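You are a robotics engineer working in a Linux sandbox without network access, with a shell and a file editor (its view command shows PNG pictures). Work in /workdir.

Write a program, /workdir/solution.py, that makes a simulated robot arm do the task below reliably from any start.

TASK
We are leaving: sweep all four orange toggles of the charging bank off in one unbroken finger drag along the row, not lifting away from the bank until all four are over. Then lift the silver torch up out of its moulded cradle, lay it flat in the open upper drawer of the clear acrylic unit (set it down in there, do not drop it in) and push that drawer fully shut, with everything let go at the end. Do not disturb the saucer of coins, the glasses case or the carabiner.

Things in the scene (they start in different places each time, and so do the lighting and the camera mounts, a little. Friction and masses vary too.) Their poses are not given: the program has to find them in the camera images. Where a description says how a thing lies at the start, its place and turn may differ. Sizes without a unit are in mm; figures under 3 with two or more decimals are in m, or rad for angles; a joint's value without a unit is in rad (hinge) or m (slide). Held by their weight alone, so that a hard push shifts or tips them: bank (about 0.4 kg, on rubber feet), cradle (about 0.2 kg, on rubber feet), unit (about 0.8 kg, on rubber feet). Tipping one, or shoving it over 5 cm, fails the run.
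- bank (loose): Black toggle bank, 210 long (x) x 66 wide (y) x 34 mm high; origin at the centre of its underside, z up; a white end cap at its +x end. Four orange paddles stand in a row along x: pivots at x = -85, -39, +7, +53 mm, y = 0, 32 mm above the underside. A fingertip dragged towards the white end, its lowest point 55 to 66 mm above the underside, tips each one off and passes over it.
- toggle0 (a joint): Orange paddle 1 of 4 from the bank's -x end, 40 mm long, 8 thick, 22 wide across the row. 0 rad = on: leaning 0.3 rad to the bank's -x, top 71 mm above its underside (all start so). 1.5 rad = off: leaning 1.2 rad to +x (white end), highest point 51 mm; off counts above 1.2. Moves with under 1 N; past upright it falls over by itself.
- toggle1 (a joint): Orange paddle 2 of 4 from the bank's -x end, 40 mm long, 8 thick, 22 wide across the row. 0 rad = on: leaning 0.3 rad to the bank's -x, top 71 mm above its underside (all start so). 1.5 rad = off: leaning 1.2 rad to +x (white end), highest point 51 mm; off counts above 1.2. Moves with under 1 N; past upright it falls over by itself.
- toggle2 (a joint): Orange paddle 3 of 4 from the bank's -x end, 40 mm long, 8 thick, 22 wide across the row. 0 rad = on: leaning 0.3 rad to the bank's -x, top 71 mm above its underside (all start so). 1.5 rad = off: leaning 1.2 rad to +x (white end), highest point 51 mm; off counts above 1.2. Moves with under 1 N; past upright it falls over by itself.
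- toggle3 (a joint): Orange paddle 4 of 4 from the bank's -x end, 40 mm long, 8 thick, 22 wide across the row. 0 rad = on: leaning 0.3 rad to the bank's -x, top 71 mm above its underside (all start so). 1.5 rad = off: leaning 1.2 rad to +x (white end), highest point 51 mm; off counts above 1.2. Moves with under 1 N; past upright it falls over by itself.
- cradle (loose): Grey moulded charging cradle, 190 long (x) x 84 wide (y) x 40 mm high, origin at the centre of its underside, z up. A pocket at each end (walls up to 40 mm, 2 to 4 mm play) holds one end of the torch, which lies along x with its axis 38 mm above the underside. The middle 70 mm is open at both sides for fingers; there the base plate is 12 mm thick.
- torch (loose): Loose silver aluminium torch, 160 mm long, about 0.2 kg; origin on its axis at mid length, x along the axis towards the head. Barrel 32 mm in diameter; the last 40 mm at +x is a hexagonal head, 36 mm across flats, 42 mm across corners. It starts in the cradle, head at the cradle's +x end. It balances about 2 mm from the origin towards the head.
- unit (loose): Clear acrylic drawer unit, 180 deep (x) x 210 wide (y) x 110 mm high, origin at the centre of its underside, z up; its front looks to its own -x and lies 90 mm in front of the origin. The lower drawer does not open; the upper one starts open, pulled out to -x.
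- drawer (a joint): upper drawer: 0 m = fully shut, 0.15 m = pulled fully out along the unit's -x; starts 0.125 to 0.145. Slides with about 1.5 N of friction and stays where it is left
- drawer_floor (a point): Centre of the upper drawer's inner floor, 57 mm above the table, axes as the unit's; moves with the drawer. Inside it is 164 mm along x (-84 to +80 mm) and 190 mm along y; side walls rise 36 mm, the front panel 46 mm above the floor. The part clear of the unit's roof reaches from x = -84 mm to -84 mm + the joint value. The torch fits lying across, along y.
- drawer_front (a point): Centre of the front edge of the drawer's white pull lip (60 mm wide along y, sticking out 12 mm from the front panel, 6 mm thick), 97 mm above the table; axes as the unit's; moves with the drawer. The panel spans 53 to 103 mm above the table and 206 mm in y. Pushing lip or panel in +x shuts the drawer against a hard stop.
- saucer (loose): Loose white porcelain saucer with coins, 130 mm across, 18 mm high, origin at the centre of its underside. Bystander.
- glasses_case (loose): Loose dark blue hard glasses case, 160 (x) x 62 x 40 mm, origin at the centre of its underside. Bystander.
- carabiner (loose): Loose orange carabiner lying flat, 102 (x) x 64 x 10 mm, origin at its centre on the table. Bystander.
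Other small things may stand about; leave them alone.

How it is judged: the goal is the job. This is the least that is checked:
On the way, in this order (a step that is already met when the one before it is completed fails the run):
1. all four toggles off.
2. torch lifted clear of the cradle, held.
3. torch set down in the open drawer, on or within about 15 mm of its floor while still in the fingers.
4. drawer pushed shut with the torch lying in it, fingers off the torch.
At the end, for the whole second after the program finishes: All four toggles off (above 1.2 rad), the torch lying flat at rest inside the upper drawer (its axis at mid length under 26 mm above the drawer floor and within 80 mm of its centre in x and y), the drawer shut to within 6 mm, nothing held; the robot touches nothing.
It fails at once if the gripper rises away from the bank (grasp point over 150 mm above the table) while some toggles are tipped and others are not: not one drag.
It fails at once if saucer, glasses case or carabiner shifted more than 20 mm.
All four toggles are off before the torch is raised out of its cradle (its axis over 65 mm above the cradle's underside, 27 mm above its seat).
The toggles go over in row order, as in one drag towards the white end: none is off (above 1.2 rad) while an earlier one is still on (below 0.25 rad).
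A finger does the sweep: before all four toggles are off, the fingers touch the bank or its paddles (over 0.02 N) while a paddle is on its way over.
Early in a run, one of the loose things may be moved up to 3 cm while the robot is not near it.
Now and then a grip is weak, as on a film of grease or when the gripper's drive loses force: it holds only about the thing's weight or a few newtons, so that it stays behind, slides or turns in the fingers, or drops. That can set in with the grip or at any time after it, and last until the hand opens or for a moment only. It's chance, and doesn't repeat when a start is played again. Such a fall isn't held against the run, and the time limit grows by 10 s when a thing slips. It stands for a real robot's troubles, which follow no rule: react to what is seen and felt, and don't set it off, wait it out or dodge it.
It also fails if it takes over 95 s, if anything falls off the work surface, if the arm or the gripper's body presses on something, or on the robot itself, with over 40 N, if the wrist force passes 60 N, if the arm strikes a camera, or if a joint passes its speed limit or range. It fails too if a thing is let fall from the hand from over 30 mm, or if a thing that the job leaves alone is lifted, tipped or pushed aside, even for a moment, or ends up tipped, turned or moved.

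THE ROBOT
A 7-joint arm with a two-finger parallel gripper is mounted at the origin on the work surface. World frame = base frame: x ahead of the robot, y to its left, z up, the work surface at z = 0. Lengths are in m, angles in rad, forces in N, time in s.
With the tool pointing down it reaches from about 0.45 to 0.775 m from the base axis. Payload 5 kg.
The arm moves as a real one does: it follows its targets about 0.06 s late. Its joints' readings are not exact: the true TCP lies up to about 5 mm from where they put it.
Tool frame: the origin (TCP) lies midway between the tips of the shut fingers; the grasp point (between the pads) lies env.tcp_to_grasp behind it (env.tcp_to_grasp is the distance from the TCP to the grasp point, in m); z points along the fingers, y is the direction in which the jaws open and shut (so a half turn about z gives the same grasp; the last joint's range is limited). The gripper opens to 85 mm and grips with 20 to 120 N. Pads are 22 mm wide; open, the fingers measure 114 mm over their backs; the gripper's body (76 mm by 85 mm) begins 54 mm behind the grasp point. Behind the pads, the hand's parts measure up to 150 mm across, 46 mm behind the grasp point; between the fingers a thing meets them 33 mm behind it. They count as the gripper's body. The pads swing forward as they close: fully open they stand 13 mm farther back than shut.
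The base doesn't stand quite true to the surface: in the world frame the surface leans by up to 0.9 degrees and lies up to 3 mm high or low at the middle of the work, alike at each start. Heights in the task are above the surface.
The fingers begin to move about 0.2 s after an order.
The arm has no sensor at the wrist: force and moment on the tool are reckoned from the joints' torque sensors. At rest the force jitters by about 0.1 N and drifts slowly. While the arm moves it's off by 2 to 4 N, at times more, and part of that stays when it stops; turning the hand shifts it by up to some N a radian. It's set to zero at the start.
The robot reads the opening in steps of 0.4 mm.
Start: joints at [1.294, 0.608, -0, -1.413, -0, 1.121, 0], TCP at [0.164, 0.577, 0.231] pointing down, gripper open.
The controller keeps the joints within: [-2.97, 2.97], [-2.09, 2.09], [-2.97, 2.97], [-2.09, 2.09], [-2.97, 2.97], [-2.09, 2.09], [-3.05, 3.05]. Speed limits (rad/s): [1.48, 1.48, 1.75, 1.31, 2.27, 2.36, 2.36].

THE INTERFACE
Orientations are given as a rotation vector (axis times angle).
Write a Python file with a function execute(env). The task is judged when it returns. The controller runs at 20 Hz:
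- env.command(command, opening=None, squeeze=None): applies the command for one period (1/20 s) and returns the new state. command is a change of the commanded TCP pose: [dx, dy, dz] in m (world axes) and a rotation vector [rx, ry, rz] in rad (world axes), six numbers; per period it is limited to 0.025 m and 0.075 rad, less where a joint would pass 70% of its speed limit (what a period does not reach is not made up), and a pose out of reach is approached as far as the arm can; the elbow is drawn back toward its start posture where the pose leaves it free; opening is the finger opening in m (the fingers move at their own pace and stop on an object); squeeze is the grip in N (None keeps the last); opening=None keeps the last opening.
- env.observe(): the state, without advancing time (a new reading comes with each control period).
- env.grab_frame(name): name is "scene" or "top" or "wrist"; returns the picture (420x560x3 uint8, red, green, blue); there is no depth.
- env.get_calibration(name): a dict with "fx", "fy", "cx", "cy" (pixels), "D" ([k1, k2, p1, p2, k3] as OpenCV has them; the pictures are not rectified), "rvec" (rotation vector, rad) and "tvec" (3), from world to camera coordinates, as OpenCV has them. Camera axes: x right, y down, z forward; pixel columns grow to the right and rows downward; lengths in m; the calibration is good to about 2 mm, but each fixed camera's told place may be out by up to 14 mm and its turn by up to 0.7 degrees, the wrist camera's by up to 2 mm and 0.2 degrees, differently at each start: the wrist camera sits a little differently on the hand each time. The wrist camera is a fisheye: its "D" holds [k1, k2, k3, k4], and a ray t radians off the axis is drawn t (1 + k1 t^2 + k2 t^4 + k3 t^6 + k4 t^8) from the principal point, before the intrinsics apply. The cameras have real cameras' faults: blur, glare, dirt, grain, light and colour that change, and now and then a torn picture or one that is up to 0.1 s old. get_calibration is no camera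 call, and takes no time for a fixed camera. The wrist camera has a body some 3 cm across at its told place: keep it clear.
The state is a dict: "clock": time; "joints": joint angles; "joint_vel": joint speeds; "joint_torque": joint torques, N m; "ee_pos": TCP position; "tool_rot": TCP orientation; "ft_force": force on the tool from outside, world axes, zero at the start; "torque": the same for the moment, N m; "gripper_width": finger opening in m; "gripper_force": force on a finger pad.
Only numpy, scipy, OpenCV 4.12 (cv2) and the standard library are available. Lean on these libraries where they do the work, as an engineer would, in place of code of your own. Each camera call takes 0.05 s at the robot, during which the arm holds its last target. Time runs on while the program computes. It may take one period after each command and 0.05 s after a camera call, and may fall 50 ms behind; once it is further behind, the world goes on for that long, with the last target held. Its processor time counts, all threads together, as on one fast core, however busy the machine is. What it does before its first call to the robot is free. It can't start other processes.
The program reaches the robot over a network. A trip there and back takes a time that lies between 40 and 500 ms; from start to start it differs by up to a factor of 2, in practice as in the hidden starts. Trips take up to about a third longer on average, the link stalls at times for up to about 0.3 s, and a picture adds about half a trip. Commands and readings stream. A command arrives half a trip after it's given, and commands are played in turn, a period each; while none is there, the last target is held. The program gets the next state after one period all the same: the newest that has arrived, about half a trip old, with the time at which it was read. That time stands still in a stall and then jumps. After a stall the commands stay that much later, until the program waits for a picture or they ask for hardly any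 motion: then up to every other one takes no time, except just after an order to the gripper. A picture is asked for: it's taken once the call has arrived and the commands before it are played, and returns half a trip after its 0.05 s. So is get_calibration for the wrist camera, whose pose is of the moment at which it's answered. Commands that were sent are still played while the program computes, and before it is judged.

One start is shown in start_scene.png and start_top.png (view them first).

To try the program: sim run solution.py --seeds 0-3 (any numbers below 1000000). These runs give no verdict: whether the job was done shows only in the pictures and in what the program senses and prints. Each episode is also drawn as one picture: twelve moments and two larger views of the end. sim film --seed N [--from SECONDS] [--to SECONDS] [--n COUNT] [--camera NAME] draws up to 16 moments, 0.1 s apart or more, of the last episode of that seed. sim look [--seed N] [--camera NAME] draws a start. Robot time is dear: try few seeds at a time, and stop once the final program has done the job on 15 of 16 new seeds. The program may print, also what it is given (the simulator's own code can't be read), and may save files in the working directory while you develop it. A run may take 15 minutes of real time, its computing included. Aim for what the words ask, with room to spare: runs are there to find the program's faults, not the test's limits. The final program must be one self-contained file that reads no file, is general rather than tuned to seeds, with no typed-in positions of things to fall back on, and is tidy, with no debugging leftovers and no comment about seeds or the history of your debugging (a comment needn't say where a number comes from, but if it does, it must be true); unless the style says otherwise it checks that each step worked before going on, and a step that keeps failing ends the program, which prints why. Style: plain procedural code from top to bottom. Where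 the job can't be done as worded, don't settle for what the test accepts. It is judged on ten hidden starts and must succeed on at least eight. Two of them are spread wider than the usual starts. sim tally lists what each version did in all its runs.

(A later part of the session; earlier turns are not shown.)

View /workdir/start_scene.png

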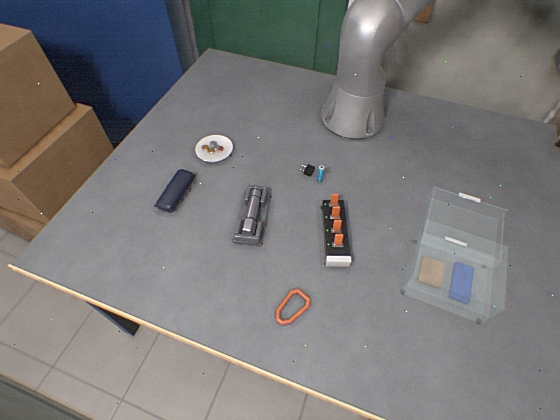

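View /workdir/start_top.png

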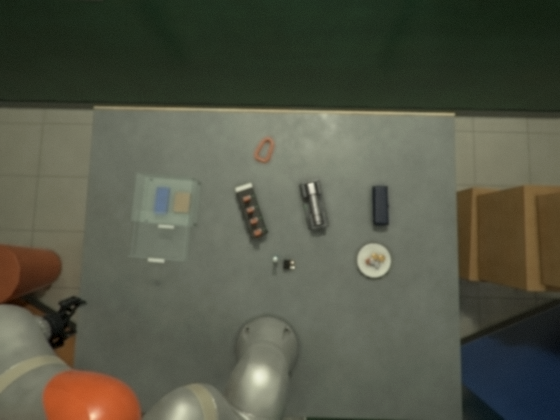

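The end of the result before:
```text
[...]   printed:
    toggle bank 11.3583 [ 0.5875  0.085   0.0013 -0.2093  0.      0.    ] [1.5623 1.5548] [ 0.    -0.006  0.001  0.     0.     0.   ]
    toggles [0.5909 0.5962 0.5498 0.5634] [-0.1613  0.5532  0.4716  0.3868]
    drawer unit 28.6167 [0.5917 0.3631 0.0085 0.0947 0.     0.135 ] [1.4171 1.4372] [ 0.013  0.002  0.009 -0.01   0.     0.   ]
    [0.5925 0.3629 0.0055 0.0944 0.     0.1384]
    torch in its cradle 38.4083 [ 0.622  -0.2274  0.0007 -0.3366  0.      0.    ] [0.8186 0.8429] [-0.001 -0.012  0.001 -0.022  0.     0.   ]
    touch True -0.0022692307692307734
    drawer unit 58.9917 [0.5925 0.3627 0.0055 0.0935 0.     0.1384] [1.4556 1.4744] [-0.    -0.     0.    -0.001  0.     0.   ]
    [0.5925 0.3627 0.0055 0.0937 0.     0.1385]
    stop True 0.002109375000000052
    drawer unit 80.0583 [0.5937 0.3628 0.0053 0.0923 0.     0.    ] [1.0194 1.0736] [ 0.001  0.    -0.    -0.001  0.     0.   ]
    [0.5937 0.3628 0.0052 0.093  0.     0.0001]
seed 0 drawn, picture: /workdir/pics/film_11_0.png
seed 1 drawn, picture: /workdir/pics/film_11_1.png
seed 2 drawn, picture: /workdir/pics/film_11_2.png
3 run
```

View /workdir/pics/film_11_0.png

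```bash
cd /workdir; cat > show.py <<'E'
import pickle,sys,cv2,numpy as np
I=[]
for a in sys.argv[1:]:
    rec,log=pickle.load(open(f'data/run{a}.pkl','rb'))
    for k,x in enumerate(rec):
        if k<2: continue
        im=cv2.resize(x[1][...,::-1],(373,280),interpolation=cv2.INTER_AREA); cv2.putText(im,'%s #%d %.1f'%(a,k,x[3]['clock']),(5,272),0,.55,(0,255,255),1); I.append(im)
while len(I)%5: I.append(I[0]*0)
cv2.imwrite('m0.png',np.vstack([np.hstack(I[i:i+5]) for i in range(0,len(I),5)]))
E
cat > lg.py <<'E'
import pickle,sys,numpy as np
np.set_printoptions(precision=1,suppress=True,linewidth=170)
rec,log=pickle.load(open(f'data/run{sys.argv[1]}.pkl','rb'))
p=rec[0][3]['ee_pos'].copy()
for i,(c,o,s) in enumerate(log):
    p+=c[:3]
    if float(sys.argv[2])<=s['clock']<=float(sys.argv[3]) and i%int(sys.argv[4])==0: print('%.2f'%s['clock'],p*1e3,(s['ee_pos']-p)*1e3,s['ft_force'],o,'%.1f %.1f'%(s['gripper_width']*1e3,s['gripper_force']))
E
python3 show.py 0 1; python3 lg.py 1 39 55 3; python3 lg.py 1 70 77 3; python3 -c "
import pickle,numpy as np,itertools
rec,log=pickle.load(open('data/run1.pkl','rb'))
print([('M' if k else 'w')+'%.1f'%(len(list(g))*.05) for k,g in itertools.groupby(log,lambda l:bool(abs(l[0]).max()>1e-9))])"
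```

View /workdir/m0.png

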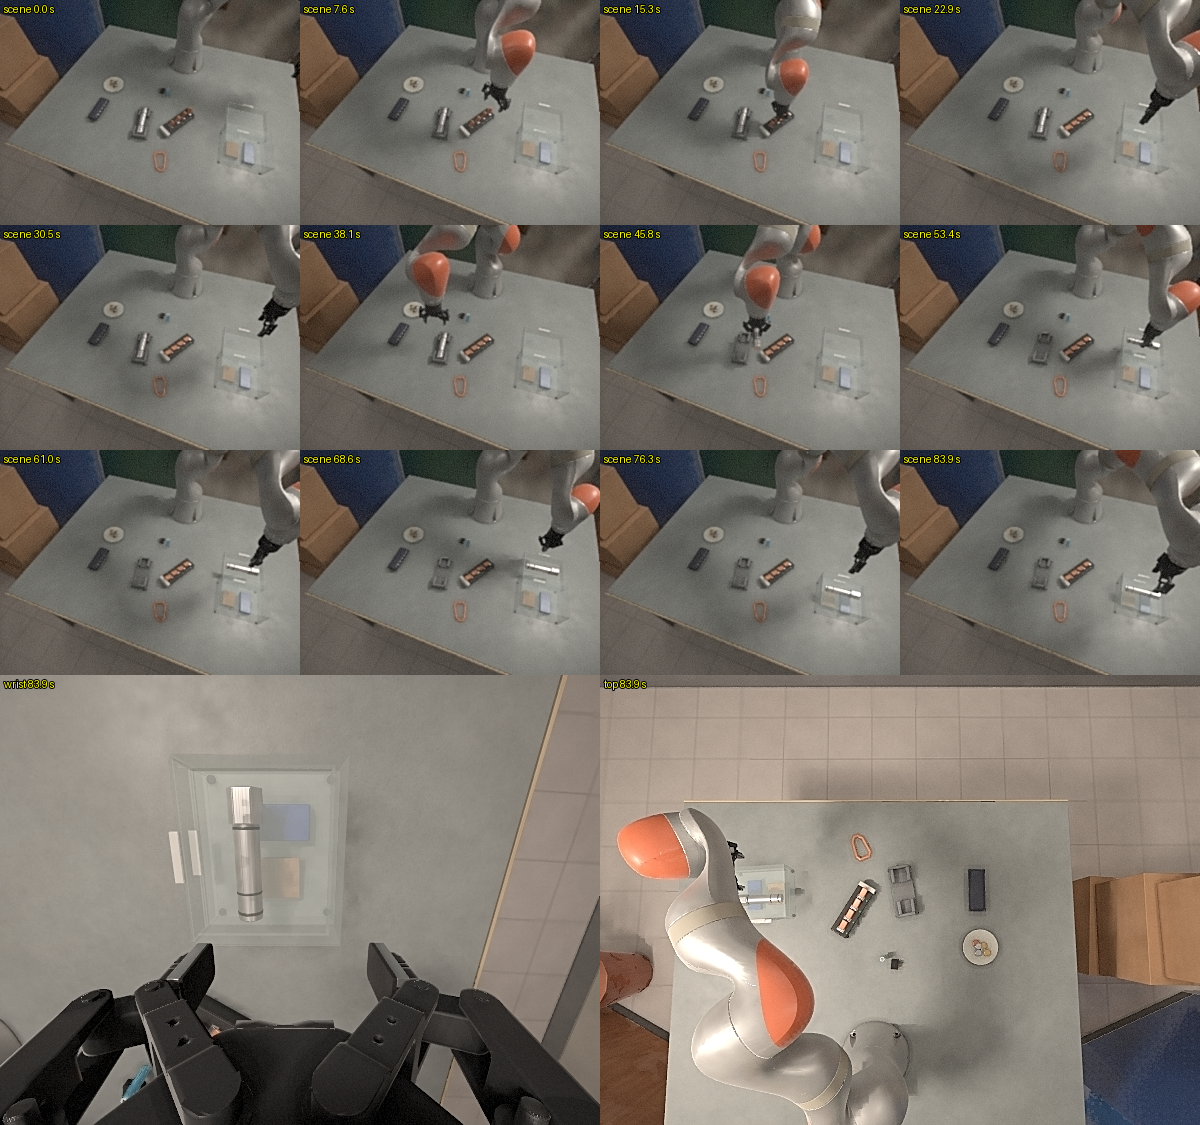

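```text
39.79 [574.5 109.  159.9] [ 1.  -0.1  0.1] [-4.4  1.5  0.1] 0.06 85.0 0.0
39.85 [576.7 111.7 154.7] [-1.2 -2.8  5.2] [-4.9  1.3  0.1] 0.06 85.0 0.0
40.09 [585.1 122.4 134.9] [ -8.4 -12.1  22.7] [-5.4 -0.5  1.5] 0.06 72.6 0.0
40.24 [597.7 138.3 105.2] [-14.7 -20.3  37.9] [-6.1 -0.7  2.1] 0.06 59.9 0.0
40.39 [606.2 148.9  85.3] [-11.4 -15.8  29.6] [-4.6  0.7  0.7] 0.06 59.9 0.0
40.54 [608.4 151.7  80.2] [-3.4 -5.3  9.8] [-4.3  1.5 -0.6] 0.06 59.9 0.0
40.69 [608.4 151.7  80.1] [ 0.5 -0.4  0.6] [-5.5  1.  -0.2] 0.06 59.9 0.0
40.84 [608.4 151.7  80.1] [ 1.  -0.  -0.1] [-5.3  1.2 -0.3] 0.06 59.9 0.0
40.99 [608.4 151.7  74.2] [ 1.1 -0.   5.1] [-4.8  0.5  1.5] 0.06 59.9 0.0
41.14 [608.4 151.7  65.3] [ 1.1 -0.   6.4] [-5.   0.4  1.2] 0.06 59.9 0.0
41.29 [608.4 151.7  56.5] [ 1.  -0.   6.3] [-4.4  1.4  1.1] 0.06 59.9 0.0
41.44 [608.4 151.7  47.7] [ 1.  -0.   6.3] [-5.5  0.7  1.3] 0.06 59.9 0.0
41.58 [608.4 151.7  38.8] [ 0.8 -0.1  8.7] [-5.4  0.8 -0.2] 0.06 59.9 0.0
41.74 [608.4 151.7  30. ] [ 1.1 -0.  12.4] [-4.3  0.2  1.4] 0.06 59.9 0.0
41.88 [608.4 151.7  27.1] [ 1.  -0.   6.8] [-4.8  0.8  1. ] 0.06 59.9 0.0
42.03 [608.4 151.7  27.1] [ 0.9 -0.1  0.2] [-5.1  2.  -0.8] 0.06 59.9 0.0
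42.19 [608.4 151.7  27.1] [ 1. -0. -0.] [-5.2  1.   1.1] 0.0 59.9 0.0
42.34 [608.4 151.7  27.1] [ 1. -0.  0.] [-5.4  1.   1.1] 0.0 59.9 0.0
42.50 [608.4 151.7  27.1] [ 1. -0.  0.] [-5.4  1.1  0.7] 0.0 46.7 0.0
42.64 [608.4 151.7  27.1] [ 1.2 -0.   0.3] [-8.2  0.7  9.8] 0.0 29.9 68.4
42.98 [608.4 151.7  27.5] [ 1.2 -0.  -0.1] [-7.2  0.9  9.2] 0.0 29.9 68.6
43.12 [608.4 151.7  36.9] [ 0.9 -0.1 -8. ] [-5.9  0.9 -3.2] 0.0 29.9 69.2
43.27 [608.4 151.7  51.6] [  0.9  -0.1 -10.7] [-5.1  0.8 -2.4] 0.0 29.9 69.3
43.42 [608.4 151.7  66.4] [  1.   -0.  -10.8] [-3.6  1.2 -1.5] 0.0 29.9 69.3
43.58 [608.4 151.7  81.1] [  1.   -0.1 -11.4] [-4.9  1.1 -2.8] 0.0 29.9 69.3
43.73 [608.4 151.7  95.8] [  1.   -0.  -11.4] [-5.6  0.7 -3. ] 0.0 29.9 69.3
43.88 [608.4 151.7 110.6] [  1.   -0.  -11.4] [-5.5  0.2 -2. ] 0.0 29.9 69.3
44.02 [608.4 151.7 125.3] [  1.   -0.  -11.4] [-4.7  0.8 -2.4] 0.0 29.9 69.3
44.17 [608.4 151.7 138. ] [ 1.  -0.1 -9.4] [-5.6  0.7 -2.4] 0.0 29.9 69.3
44.33 [608.4 151.7 140. ] [ 1.1  0.  -0.9] [-4.8  0.5 -1. ] 0.0 29.9 69.3
44.48 [608.4 151.7 140. ] [ 1. -0.  0.] [-5.6  1.3 -2. ] 0.0 29.9 69.3
44.83 [607.  154.9 140. ] [ 2.2 -2.9 -0.1] [-5.1  0.1 -2.7] 0.0 29.9 69.3
44.98 [600.3 170.2 140. ] [  6.3 -12.3  -0.1] [-3.9 -2.1 -3. ] 0.0 29.9 69.3
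45.12 [590.7 191.9 140. ] [  7.9 -15.8  -0.1] [-3.7 -0.3 -1.3] 0.0 29.9 69.3
45.27 [581.1 213.9 140. ] [  8.4 -16.9  -0. ] [-3.9  0.  -2.3] 0.0 29.9 69.3
45.42 [571.4 235.8 140. ] [  7.8 -15.7  -0.1] [-3.3  0.4 -2.2] 0.0 29.9 69.3
45.58 [561.8 257.8 140. ] [  7.9 -15.7  -0. ] [-2.9 -1.1 -2.4] 0.0 29.9 69.3
45.73 [552.2 279.7 140. ] [  7.9 -15.7  -0.1] [-2.3 -1.5 -1.6] 0.0 29.9 69.3
45.88 [542.5 301.7 140. ] [  7.9 -15.7  -0.1] [-2.4 -0.5 -2.2] 0.0 29.9 69.3
46.02 [532.9 323.6 140. ] [  7.9 -15.7  -0.1] [-1.7 -1.2 -2.9] 0.0 29.9 69.3
46.17 [523.2 345.5 140. ] [  7.9 -15.7  -0. ] [-1.  -1.1 -3.2] 0.0 29.9 69.3
46.33 [513.6 367.5 140. ] [  7.9 -15.7  -0.1] [ 0.9 -0.8 -1. ] 0.0 29.9 69.3
46.48 [505.3 386.3 140. ] [  6.6 -12.8  -0.1] [-0.1  0.4 -1.8] 0.0 29.9 69.3
46.62 [502.4 392.9 140. ] [ 2.4 -3.4 -0.1] [-0.4  1.4 -2.1] 0.0 29.9 69.3
46.77 [502.3 393.1 140. ] [ 0.9  0.1 -0.1] [ 2.   1.2 -1.9] 0.0 29.9 69.3
46.92 [502.3 393.1 140. ] [ 1.  -0.1 -0.1] [ 2.1  1.  -1.8] 0.0 29.9 69.3
47.08 [502.3 393.1 140. ] [ 1.  -0.  -0.1] [ 2.   1.  -1.8] 0.0 29.9 69.3
47.22 [502.3 393.1 140. ] [ 1.  -0.1 -0.1] [ 1.9  0.8 -1.8] 0.0 29.9 69.3
47.38 [502.3 393.1 140. ] [ 1.  -0.1 -0.1] [ 1.9  0.7 -1.9] 0.0 29.9 69.3
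47.52 [502.3 393.1 140. ] [ 1.  -0.1 -0.1] [ 1.9  0.7 -1.9] 0.0 29.9 69.3
47.67 [502.3 393.1 140. ] [ 1.  -0.1 -0.1] [ 2.   0.5 -1.8] 0.0 29.9 69.3
47.83 [502.3 393.1 140. ] [ 1.  -0.1 -0.1] [ 2.   0.5 -1.7] 0.0 29.9 69.3
47.98 [502.3 393.1 140. ] [ 1.  -0.1 -0.1] [ 2.1  0.8 -1.7] 0.0 29.9 69.3
48.12 [502.3 393.1 140. ] [ 1.  -0.1 -0.1] [ 2.1  0.7 -1.7] 0.0 29.9 69.3
48.27 [502.3 393.1 140. ] [ 1.  -0.1 -0.1] [ 2.2  0.6 -1.6] 0.0 29.9 69.3
48.42 [502.3 393.1 140. ] [ 1.  -0.1 -0.1] [ 2.3  0.7 -1.6] 0.0 29.9 69.3
48.57 [502.3 393.1 140. ] [ 1.  -0.1 -0.1] [ 2.2  0.6 -1.5] 0.0 29.9 69.3
48.73 [502.3 393.1 140. ] [ 1.  -0.1 -0.1] [ 2.1  0.7 -1.5] 0.0 29.9 69.3
48.88 [502.3 393.1 140. ] [ 1.  -0.1 -0. ] [ 2.3  0.8 -1.6] 0.0 29.9 69.3
49.02 [502.3 393.1 140. ] [ 1.  -0.1 -0.1] [ 2.2  0.5 -1.5] 0.0 29.9 69.3
49.17 [502.3 393.1 140. ] [ 1.  -0.1 -0.1] [ 2.3  0.7 -1.3] 0.0 29.9 69.3
49.51 [502.3 393.1 139.5] [0.9 0.  0.5] [ 2.3  0.2 -1.6] 0.0 29.9 69.3
49.66 [502.3 393.1 130.2] [1.1 0.  7.5] [0.8 1.1 1.2] 0.0 29.9 69.3
49.81 [502.3 393.1 118.4] [ 1.  -0.1  8.6] [ 0.8  0.4 -2. ] 0.0 29.9 69.3
49.96 [502.3 393.1 106.5] [ 1.  -0.1  9. ] [-0.2  1.1 -2.3] 0.0 29.9 69.3
50.10 [502.3 393.1  94.7] [ 1.  -0.1  9.7] [ 0.6  0.7 -1.2] 0.0 29.9 69.3
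50.26 [502.3 393.1  82.9] [ 1.  -0.1  9. ] [ 0.9  1.8 -1.6] 0.0 29.9 69.3
50.41 [502.3 393.1  73.6] [ 1.  -0.1  6.5] [ 0.2  0.7 -1.4] 0.0 29.9 69.3
50.56 [502.3 393.1  73. ] [ 0.9 -0.2 -0.1] [ 1.3  0.5 -0.7] 0.0 29.9 69.3
50.71 [502.3 393.1  73. ] [ 0.9 -0.1 -0.1] [ 1.  -0.  -0.2] 0.0 29.9 69.3
50.86 [502.3 393.1  73. ] [ 1.  -0.1 -0.1] [ 1.3 -0.1 -0.1] 0.0 29.9 69.3
51.01 [502.3 393.1  73. ] [ 1.  -0.1 -0.1] [ 1.4  0.1 -0.2] 0.0 29.9 69.3
51.16 [502.3 393.1  73. ] [ 1.  -0.1 -0.1] [ 1.2  0.1 -0.1] 0.0 29.9 69.3
51.31 [502.3 393.1  73. ] [ 1.  -0.  -0.1] [ 1.2 -0.  -0.1] 0.0 29.9 69.3
51.46 [502.3 393.1  73. ] [ 1.  -0.1 -0.1] [ 1.3  0.2 -0.2] 0.0 29.9 69.3
51.62 [502.3 393.1  73. ] [ 1.  -0.1 -0.1] [ 1.1  0.1 -0.1] 0.0 29.9 69.3
51.76 [502.3 393.1  73. ] [ 1.  -0.1 -0.1] [ 1.1  0.2 -0.1] 0.0 29.9 69.3
51.92 [502.3 393.1  73. ] [ 1.  -0.1 -0.1] [ 1.2  0.1 -0. ] 0.0 29.9 69.3
52.06 [502.3 393.1  73. ] [ 0.9 -0.1 -0.1] [ 1.2  0.1 -0.3] 0.0 29.9 69.3
52.21 [502.3 393.1  73. ] [ 1.  -0.1 -0.1] [ 1.2  0.1 -0.2] 0.0 29.9 69.3
52.36 [502.3 393.1  73. ] [ 1.  -0.1 -0.1] [ 1.3  0.  -0.2] 0.0 29.9 69.3
52.51 [502.3 393.1  73. ] [ 1.  -0.1 -0.1] [ 1.   0.1 -0.2] 0.0 29.9 69.3
52.66 [502.3 393.1  73. ] [ 0.9 -0.1 -0.1] [ 1.3  0.  -0.1] 0.0 29.9 69.3
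52.81 [502.3 393.1  73. ] [ 1.  -0.1 -0.1] [ 1.2  0.  -0.2] 0.0 29.9 69.3
52.97 [502.3 393.1  72.5] [ 1.  -0.1  0.5] [1.1 0.2 0.2] 0.0 29.9 69.3
53.11 [502.3 393.1  71.3] [ 1.  -0.   0.8] [ 1.   0.7 -0.6] 0.0 29.9 69.3
53.26 [502.3 393.1  70.2] [ 1.  -0.1  0.8] [ 1.   1.  -1.2] 0.0 29.9 69.3
53.41 [502.3 393.1  69. ] [ 1.  -0.1  0.8] [ 0.3  0.8 -1.4] 0.0 29.9 69.3
53.55 [502.3 393.1  67.8] [ 0.9 -0.1  0.9] [ 0.1  1.8 -1.3] 0.0 29.9 69.3
53.71 [502.3 393.1  66.7] [ 1.  -0.1  0.8] [-0.3  1.  -1.1] 0.0 29.9 69.3
53.78 [502.3 393.1  65.5] [ 1.  -0.1  1.4] [ 0.  -0.  -0.1] 0.0 29.9 69.3
54.01 [502.3 393.1  65.2] [1.1 0.  0.6] [-0.8 -0.1  4.5] 0.052 29.9 69.9
54.16 [502.3 393.1  65.2] [1.1 0.1 0.1] [-0.9  0.3  4.8] 0.052 29.9 70.0
54.31 [502.3 393.1  65.2] [ 1. -0.  0.] [0.2 0.8 0.6] 0.052 41.9 0.0
54.46 [502.3 393.1  65.2] [ 1. -0.  0.] [0.1 0.7 0.4] 0.052 51.9 0.0
54.61 [502.3 393.1  67.2] [ 1.  -0.  -2.1] [0.1 0.7 0.5] 0.052 51.9 0.0
54.76 [502.3 393.1  80.1] [  0.9  -0.1 -13.1] [-0.1  1.7 -3.2] 0.052 51.9 0.0
54.91 [502.3 393.1  95.1] [  1.   -0.1 -15.8] [ 0.7  1.7 -1.3] 0.052 51.9 0.0
70.12 [538.9 387.4  90.4] [-0.1  0.1 -0. ] [-7.6  0.2  0.3] 0.0 0.0 0.8
70.27 [539.9 387.3  90.4] [-0.1  0.1 -0. ] [-7.2  0.6  0.8] 0.0 0.0 0.8
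70.42 [540.9 387.1  90.4] [-0.1  0.1 -0. ] [-7.9  0.5 -0.5] 0.0 0.0 0.8
70.57 [541.9 386.9  90.4] [-0.   0.1 -0. ] [-7.3 -0.2  0.4] 0.0 0.0 0.8
70.72 [543.  386.8  90.4] [-0.1  0.  -0.1] [-8.1 -0.2 -1.1] 0.0 0.0 0.8
70.87 [544.  386.6  90.4] [-0.1  0.1 -0.1] [-7.1  0.3 -0.3] 0.0 0.0 0.8
71.02 [545.  386.5  90.4] [-0.1  0.  -0. ] [-6.7  0.6  0. ] 0.0 0.0 0.8
71.17 [545.9 386.3  90.4] [ 0.1 -0.  -0. ] [-9.2  0.3  0.3] 0.0 0.0 1.8
71.32 [539.9 387.3  90.4] [ 6.5 -0.8 -0.1] [-7.5  1.2 -0.8] 0.0 0.0 0.8
71.47 [528.6 389.   90.4] [11.7 -1.8 -0. ] [-4.5  1.  -0.3] 0.0 0.0 0.0
71.62 [526.1 389.4  90.7] [ 3.2 -0.3 -0.2] [-4.5  1.1 -0.2] 0.085 0.0 0.0
71.77 [526.1 389.4  99.6] [ 0.9 -0.  -8.6] [-3.5  0.9  0.1] 0.085 0.0 0.0
71.92 [526.1 389.4 125.2] [  0.8  -0.2 -24.3] [-4.4  1.7 -1.6] 0.085 7.2 0.0
72.07 [526.1 389.4 150.8] [  1.   -0.1 -23.9] [-5.2  0.3 -0.5] 0.085 29.5 0.0
72.22 [526.1 389.4 159.7] [ 1.3  0.1 -8.4] [-5.7  1.   1.3] 0.085 51.9 0.0
72.37 [526.2 389.3 160.2] [ 1.   0.2 -0.3] [-4.7  1.4  0.5] 0.085 73.4 0.0
72.52 [528.3 388.2 162.5] [-1.   1.1 -2.2] [-5.1  1.5 -0.2] 0.085 85.0 0.0
72.67 [533.7 385.1 168.7] [-4.4  3.  -6.2] [-5.2  1.  -1.2] 0.085 85.0 0.0
72.82 [540.9 381.  177.1] [-6.2  4.1 -8.3] [-5.2  1.1  0.3] 0.085 85.0 0.0
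72.97 [548.3 376.8 185.7] [-6.3  4.1 -8.5] [-5.1 -0.5 -0.4] 0.085 85.0 0.0
73.12 [555.8 372.7 194.3] [-6.3  4.1 -8.5] [-4.3  0.8  0.4] 0.085 85.0 0.0
73.27 [563.2 368.5 202.8] [-6.3  4.1 -8.5] [-4.7  0.  -0.7] 0.085 85.0 0.0
73.42 [570.6 364.3 211.4] [-6.3  4.1 -8.5] [-2.4  0.6 -0.4] 0.085 85.0 0.0
73.56 [578.  360.1 220. ] [-6.7  4.3 -9. ] [-2.8  0.1 -0.2] 0.085 85.0 0.0
73.69 [585.4 355.9 228.6] [-7.6  4.8 -9.9] [-0.4 -0.9 -0.9] 0.085 85.0 0.0
73.87 [592.9 351.7 237.1] [-6.6  4.3 -8.9] [-0.8 -0.   1.5] 0.085 85.0 0.0
74.02 [600.3 347.6 245.7] [-7.6  4.8 -9.9] [ 0.1  0.4 -0. ] 0.085 85.0 0.0
74.17 [607.2 343.6 253.7] [-7.1  4.6 -9.3] [-0.9  0.1 -0.5] 0.085 85.0 0.0
74.32 [611.5 341.2 258.7] [-4.3  3.  -6.1] [ 0.7  2.1 -0.2] 0.085 85.0 0.0
74.47 [612.6 340.6 260. ] [-0.5  0.8 -1.8] [0.5 1.1 0.2] 0.085 85.0 0.0
74.62 [612.6 340.6 260. ] [ 1.  -0.  -0.1] [ 0.1  1.1 -0.2] 0.085 85.0 0.0
74.77 [612.6 340.6 260. ] [ 1. -0.  0.] [0.1 0.9 0.2] 0.085 85.0 0.0
74.92 [612.6 340.6 260. ] [ 1. -0.  0.] [0.2 1.  0.1] 0.085 85.0 0.0
75.07 [612.6 340.6 260. ] [ 1. -0.  0.] [0.3 0.9 0.2] 0.085 85.0 0.0
75.22 [612.6 340.6 260. ] [ 1.  -0.1  0. ] [0.3 0.9 0. ] 0.085 85.0 0.0
75.37 [612.6 340.6 260. ] [ 1. -0. -0.] [ 0.3  1.  -0.1] 0.085 85.0 0.0
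75.52 [612.6 340.6 260. ] [ 1. -0.  0.] [0.2 1.1 0.3] 0.085 85.0 0.0
75.67 [612.6 340.6 260. ] [ 1. -0.  0.] [0.3 1.1 0.2] 0.085 85.0 0.0
75.82 [612.6 340.6 260. ] [ 1. -0.  0.] [0.4 1.3 0.2] 0.085 85.0 0.0
75.97 [612.6 340.6 260. ] [ 1. -0.  0.] [0.4 1.3 0.3] 0.085 85.0 0.0
76.12 [612.6 340.6 260. ] [ 1.  -0.1  0. ] [0.3 1.  0.2] 0.085 85.0 0.0
76.27 [612.6 340.6 260. ] [ 1. -0.  0.] [0.  1.1 0.1] 0.085 85.0 0.0
76.42 [612.6 340.6 260. ] [ 1. -0.  0.] [ 0.3  1.  -0. ] 0.085 85.0 0.0
76.57 [612.6 340.6 260. ] [ 1. -0.  0.] [0.4 1.  0.1] 0.085 85.0 0.0
76.72 [612.6 340.6 260. ] [ 1. -0. -0.] [0.5 0.9 0. ] 0.085 85.0 0.0
76.87 [612.6 340.6 260. ] [ 1. -0.  0.] [0.5 0.9 0.1] 0.085 85.0 0.0
['M3.4', 'w2.6', 'M0.8', 'w2.6', 'M0.9', 'w0.4', 'M0.7', 'w0.2', 'M4.8', 'w0.6', 'M0.4', 'w0.2', 'M3.2', 'w2.6', 'M0.8', 'w2.6', 'M2.2', 'w2.6', 'M0.8', 'w2.6', 'M0.9', 'w0.2', 'M1.0', 'w0.9', 'M1.4', 'w0.2', 'M2.0', 'w2.6', 'M1.0', 'w2.4', 'M1.1', 'w0.6', 'M2.1', 'w0.2', 'M0.8', 'w0.2', 'M2.2', 'w2.6', 'M0.8', 'w2.6', 'M2.6', 'w0.3', 'M5.0', 'w2.6', 'M0.8', 'w2.6', 'M0.4', 'w0.2']
```

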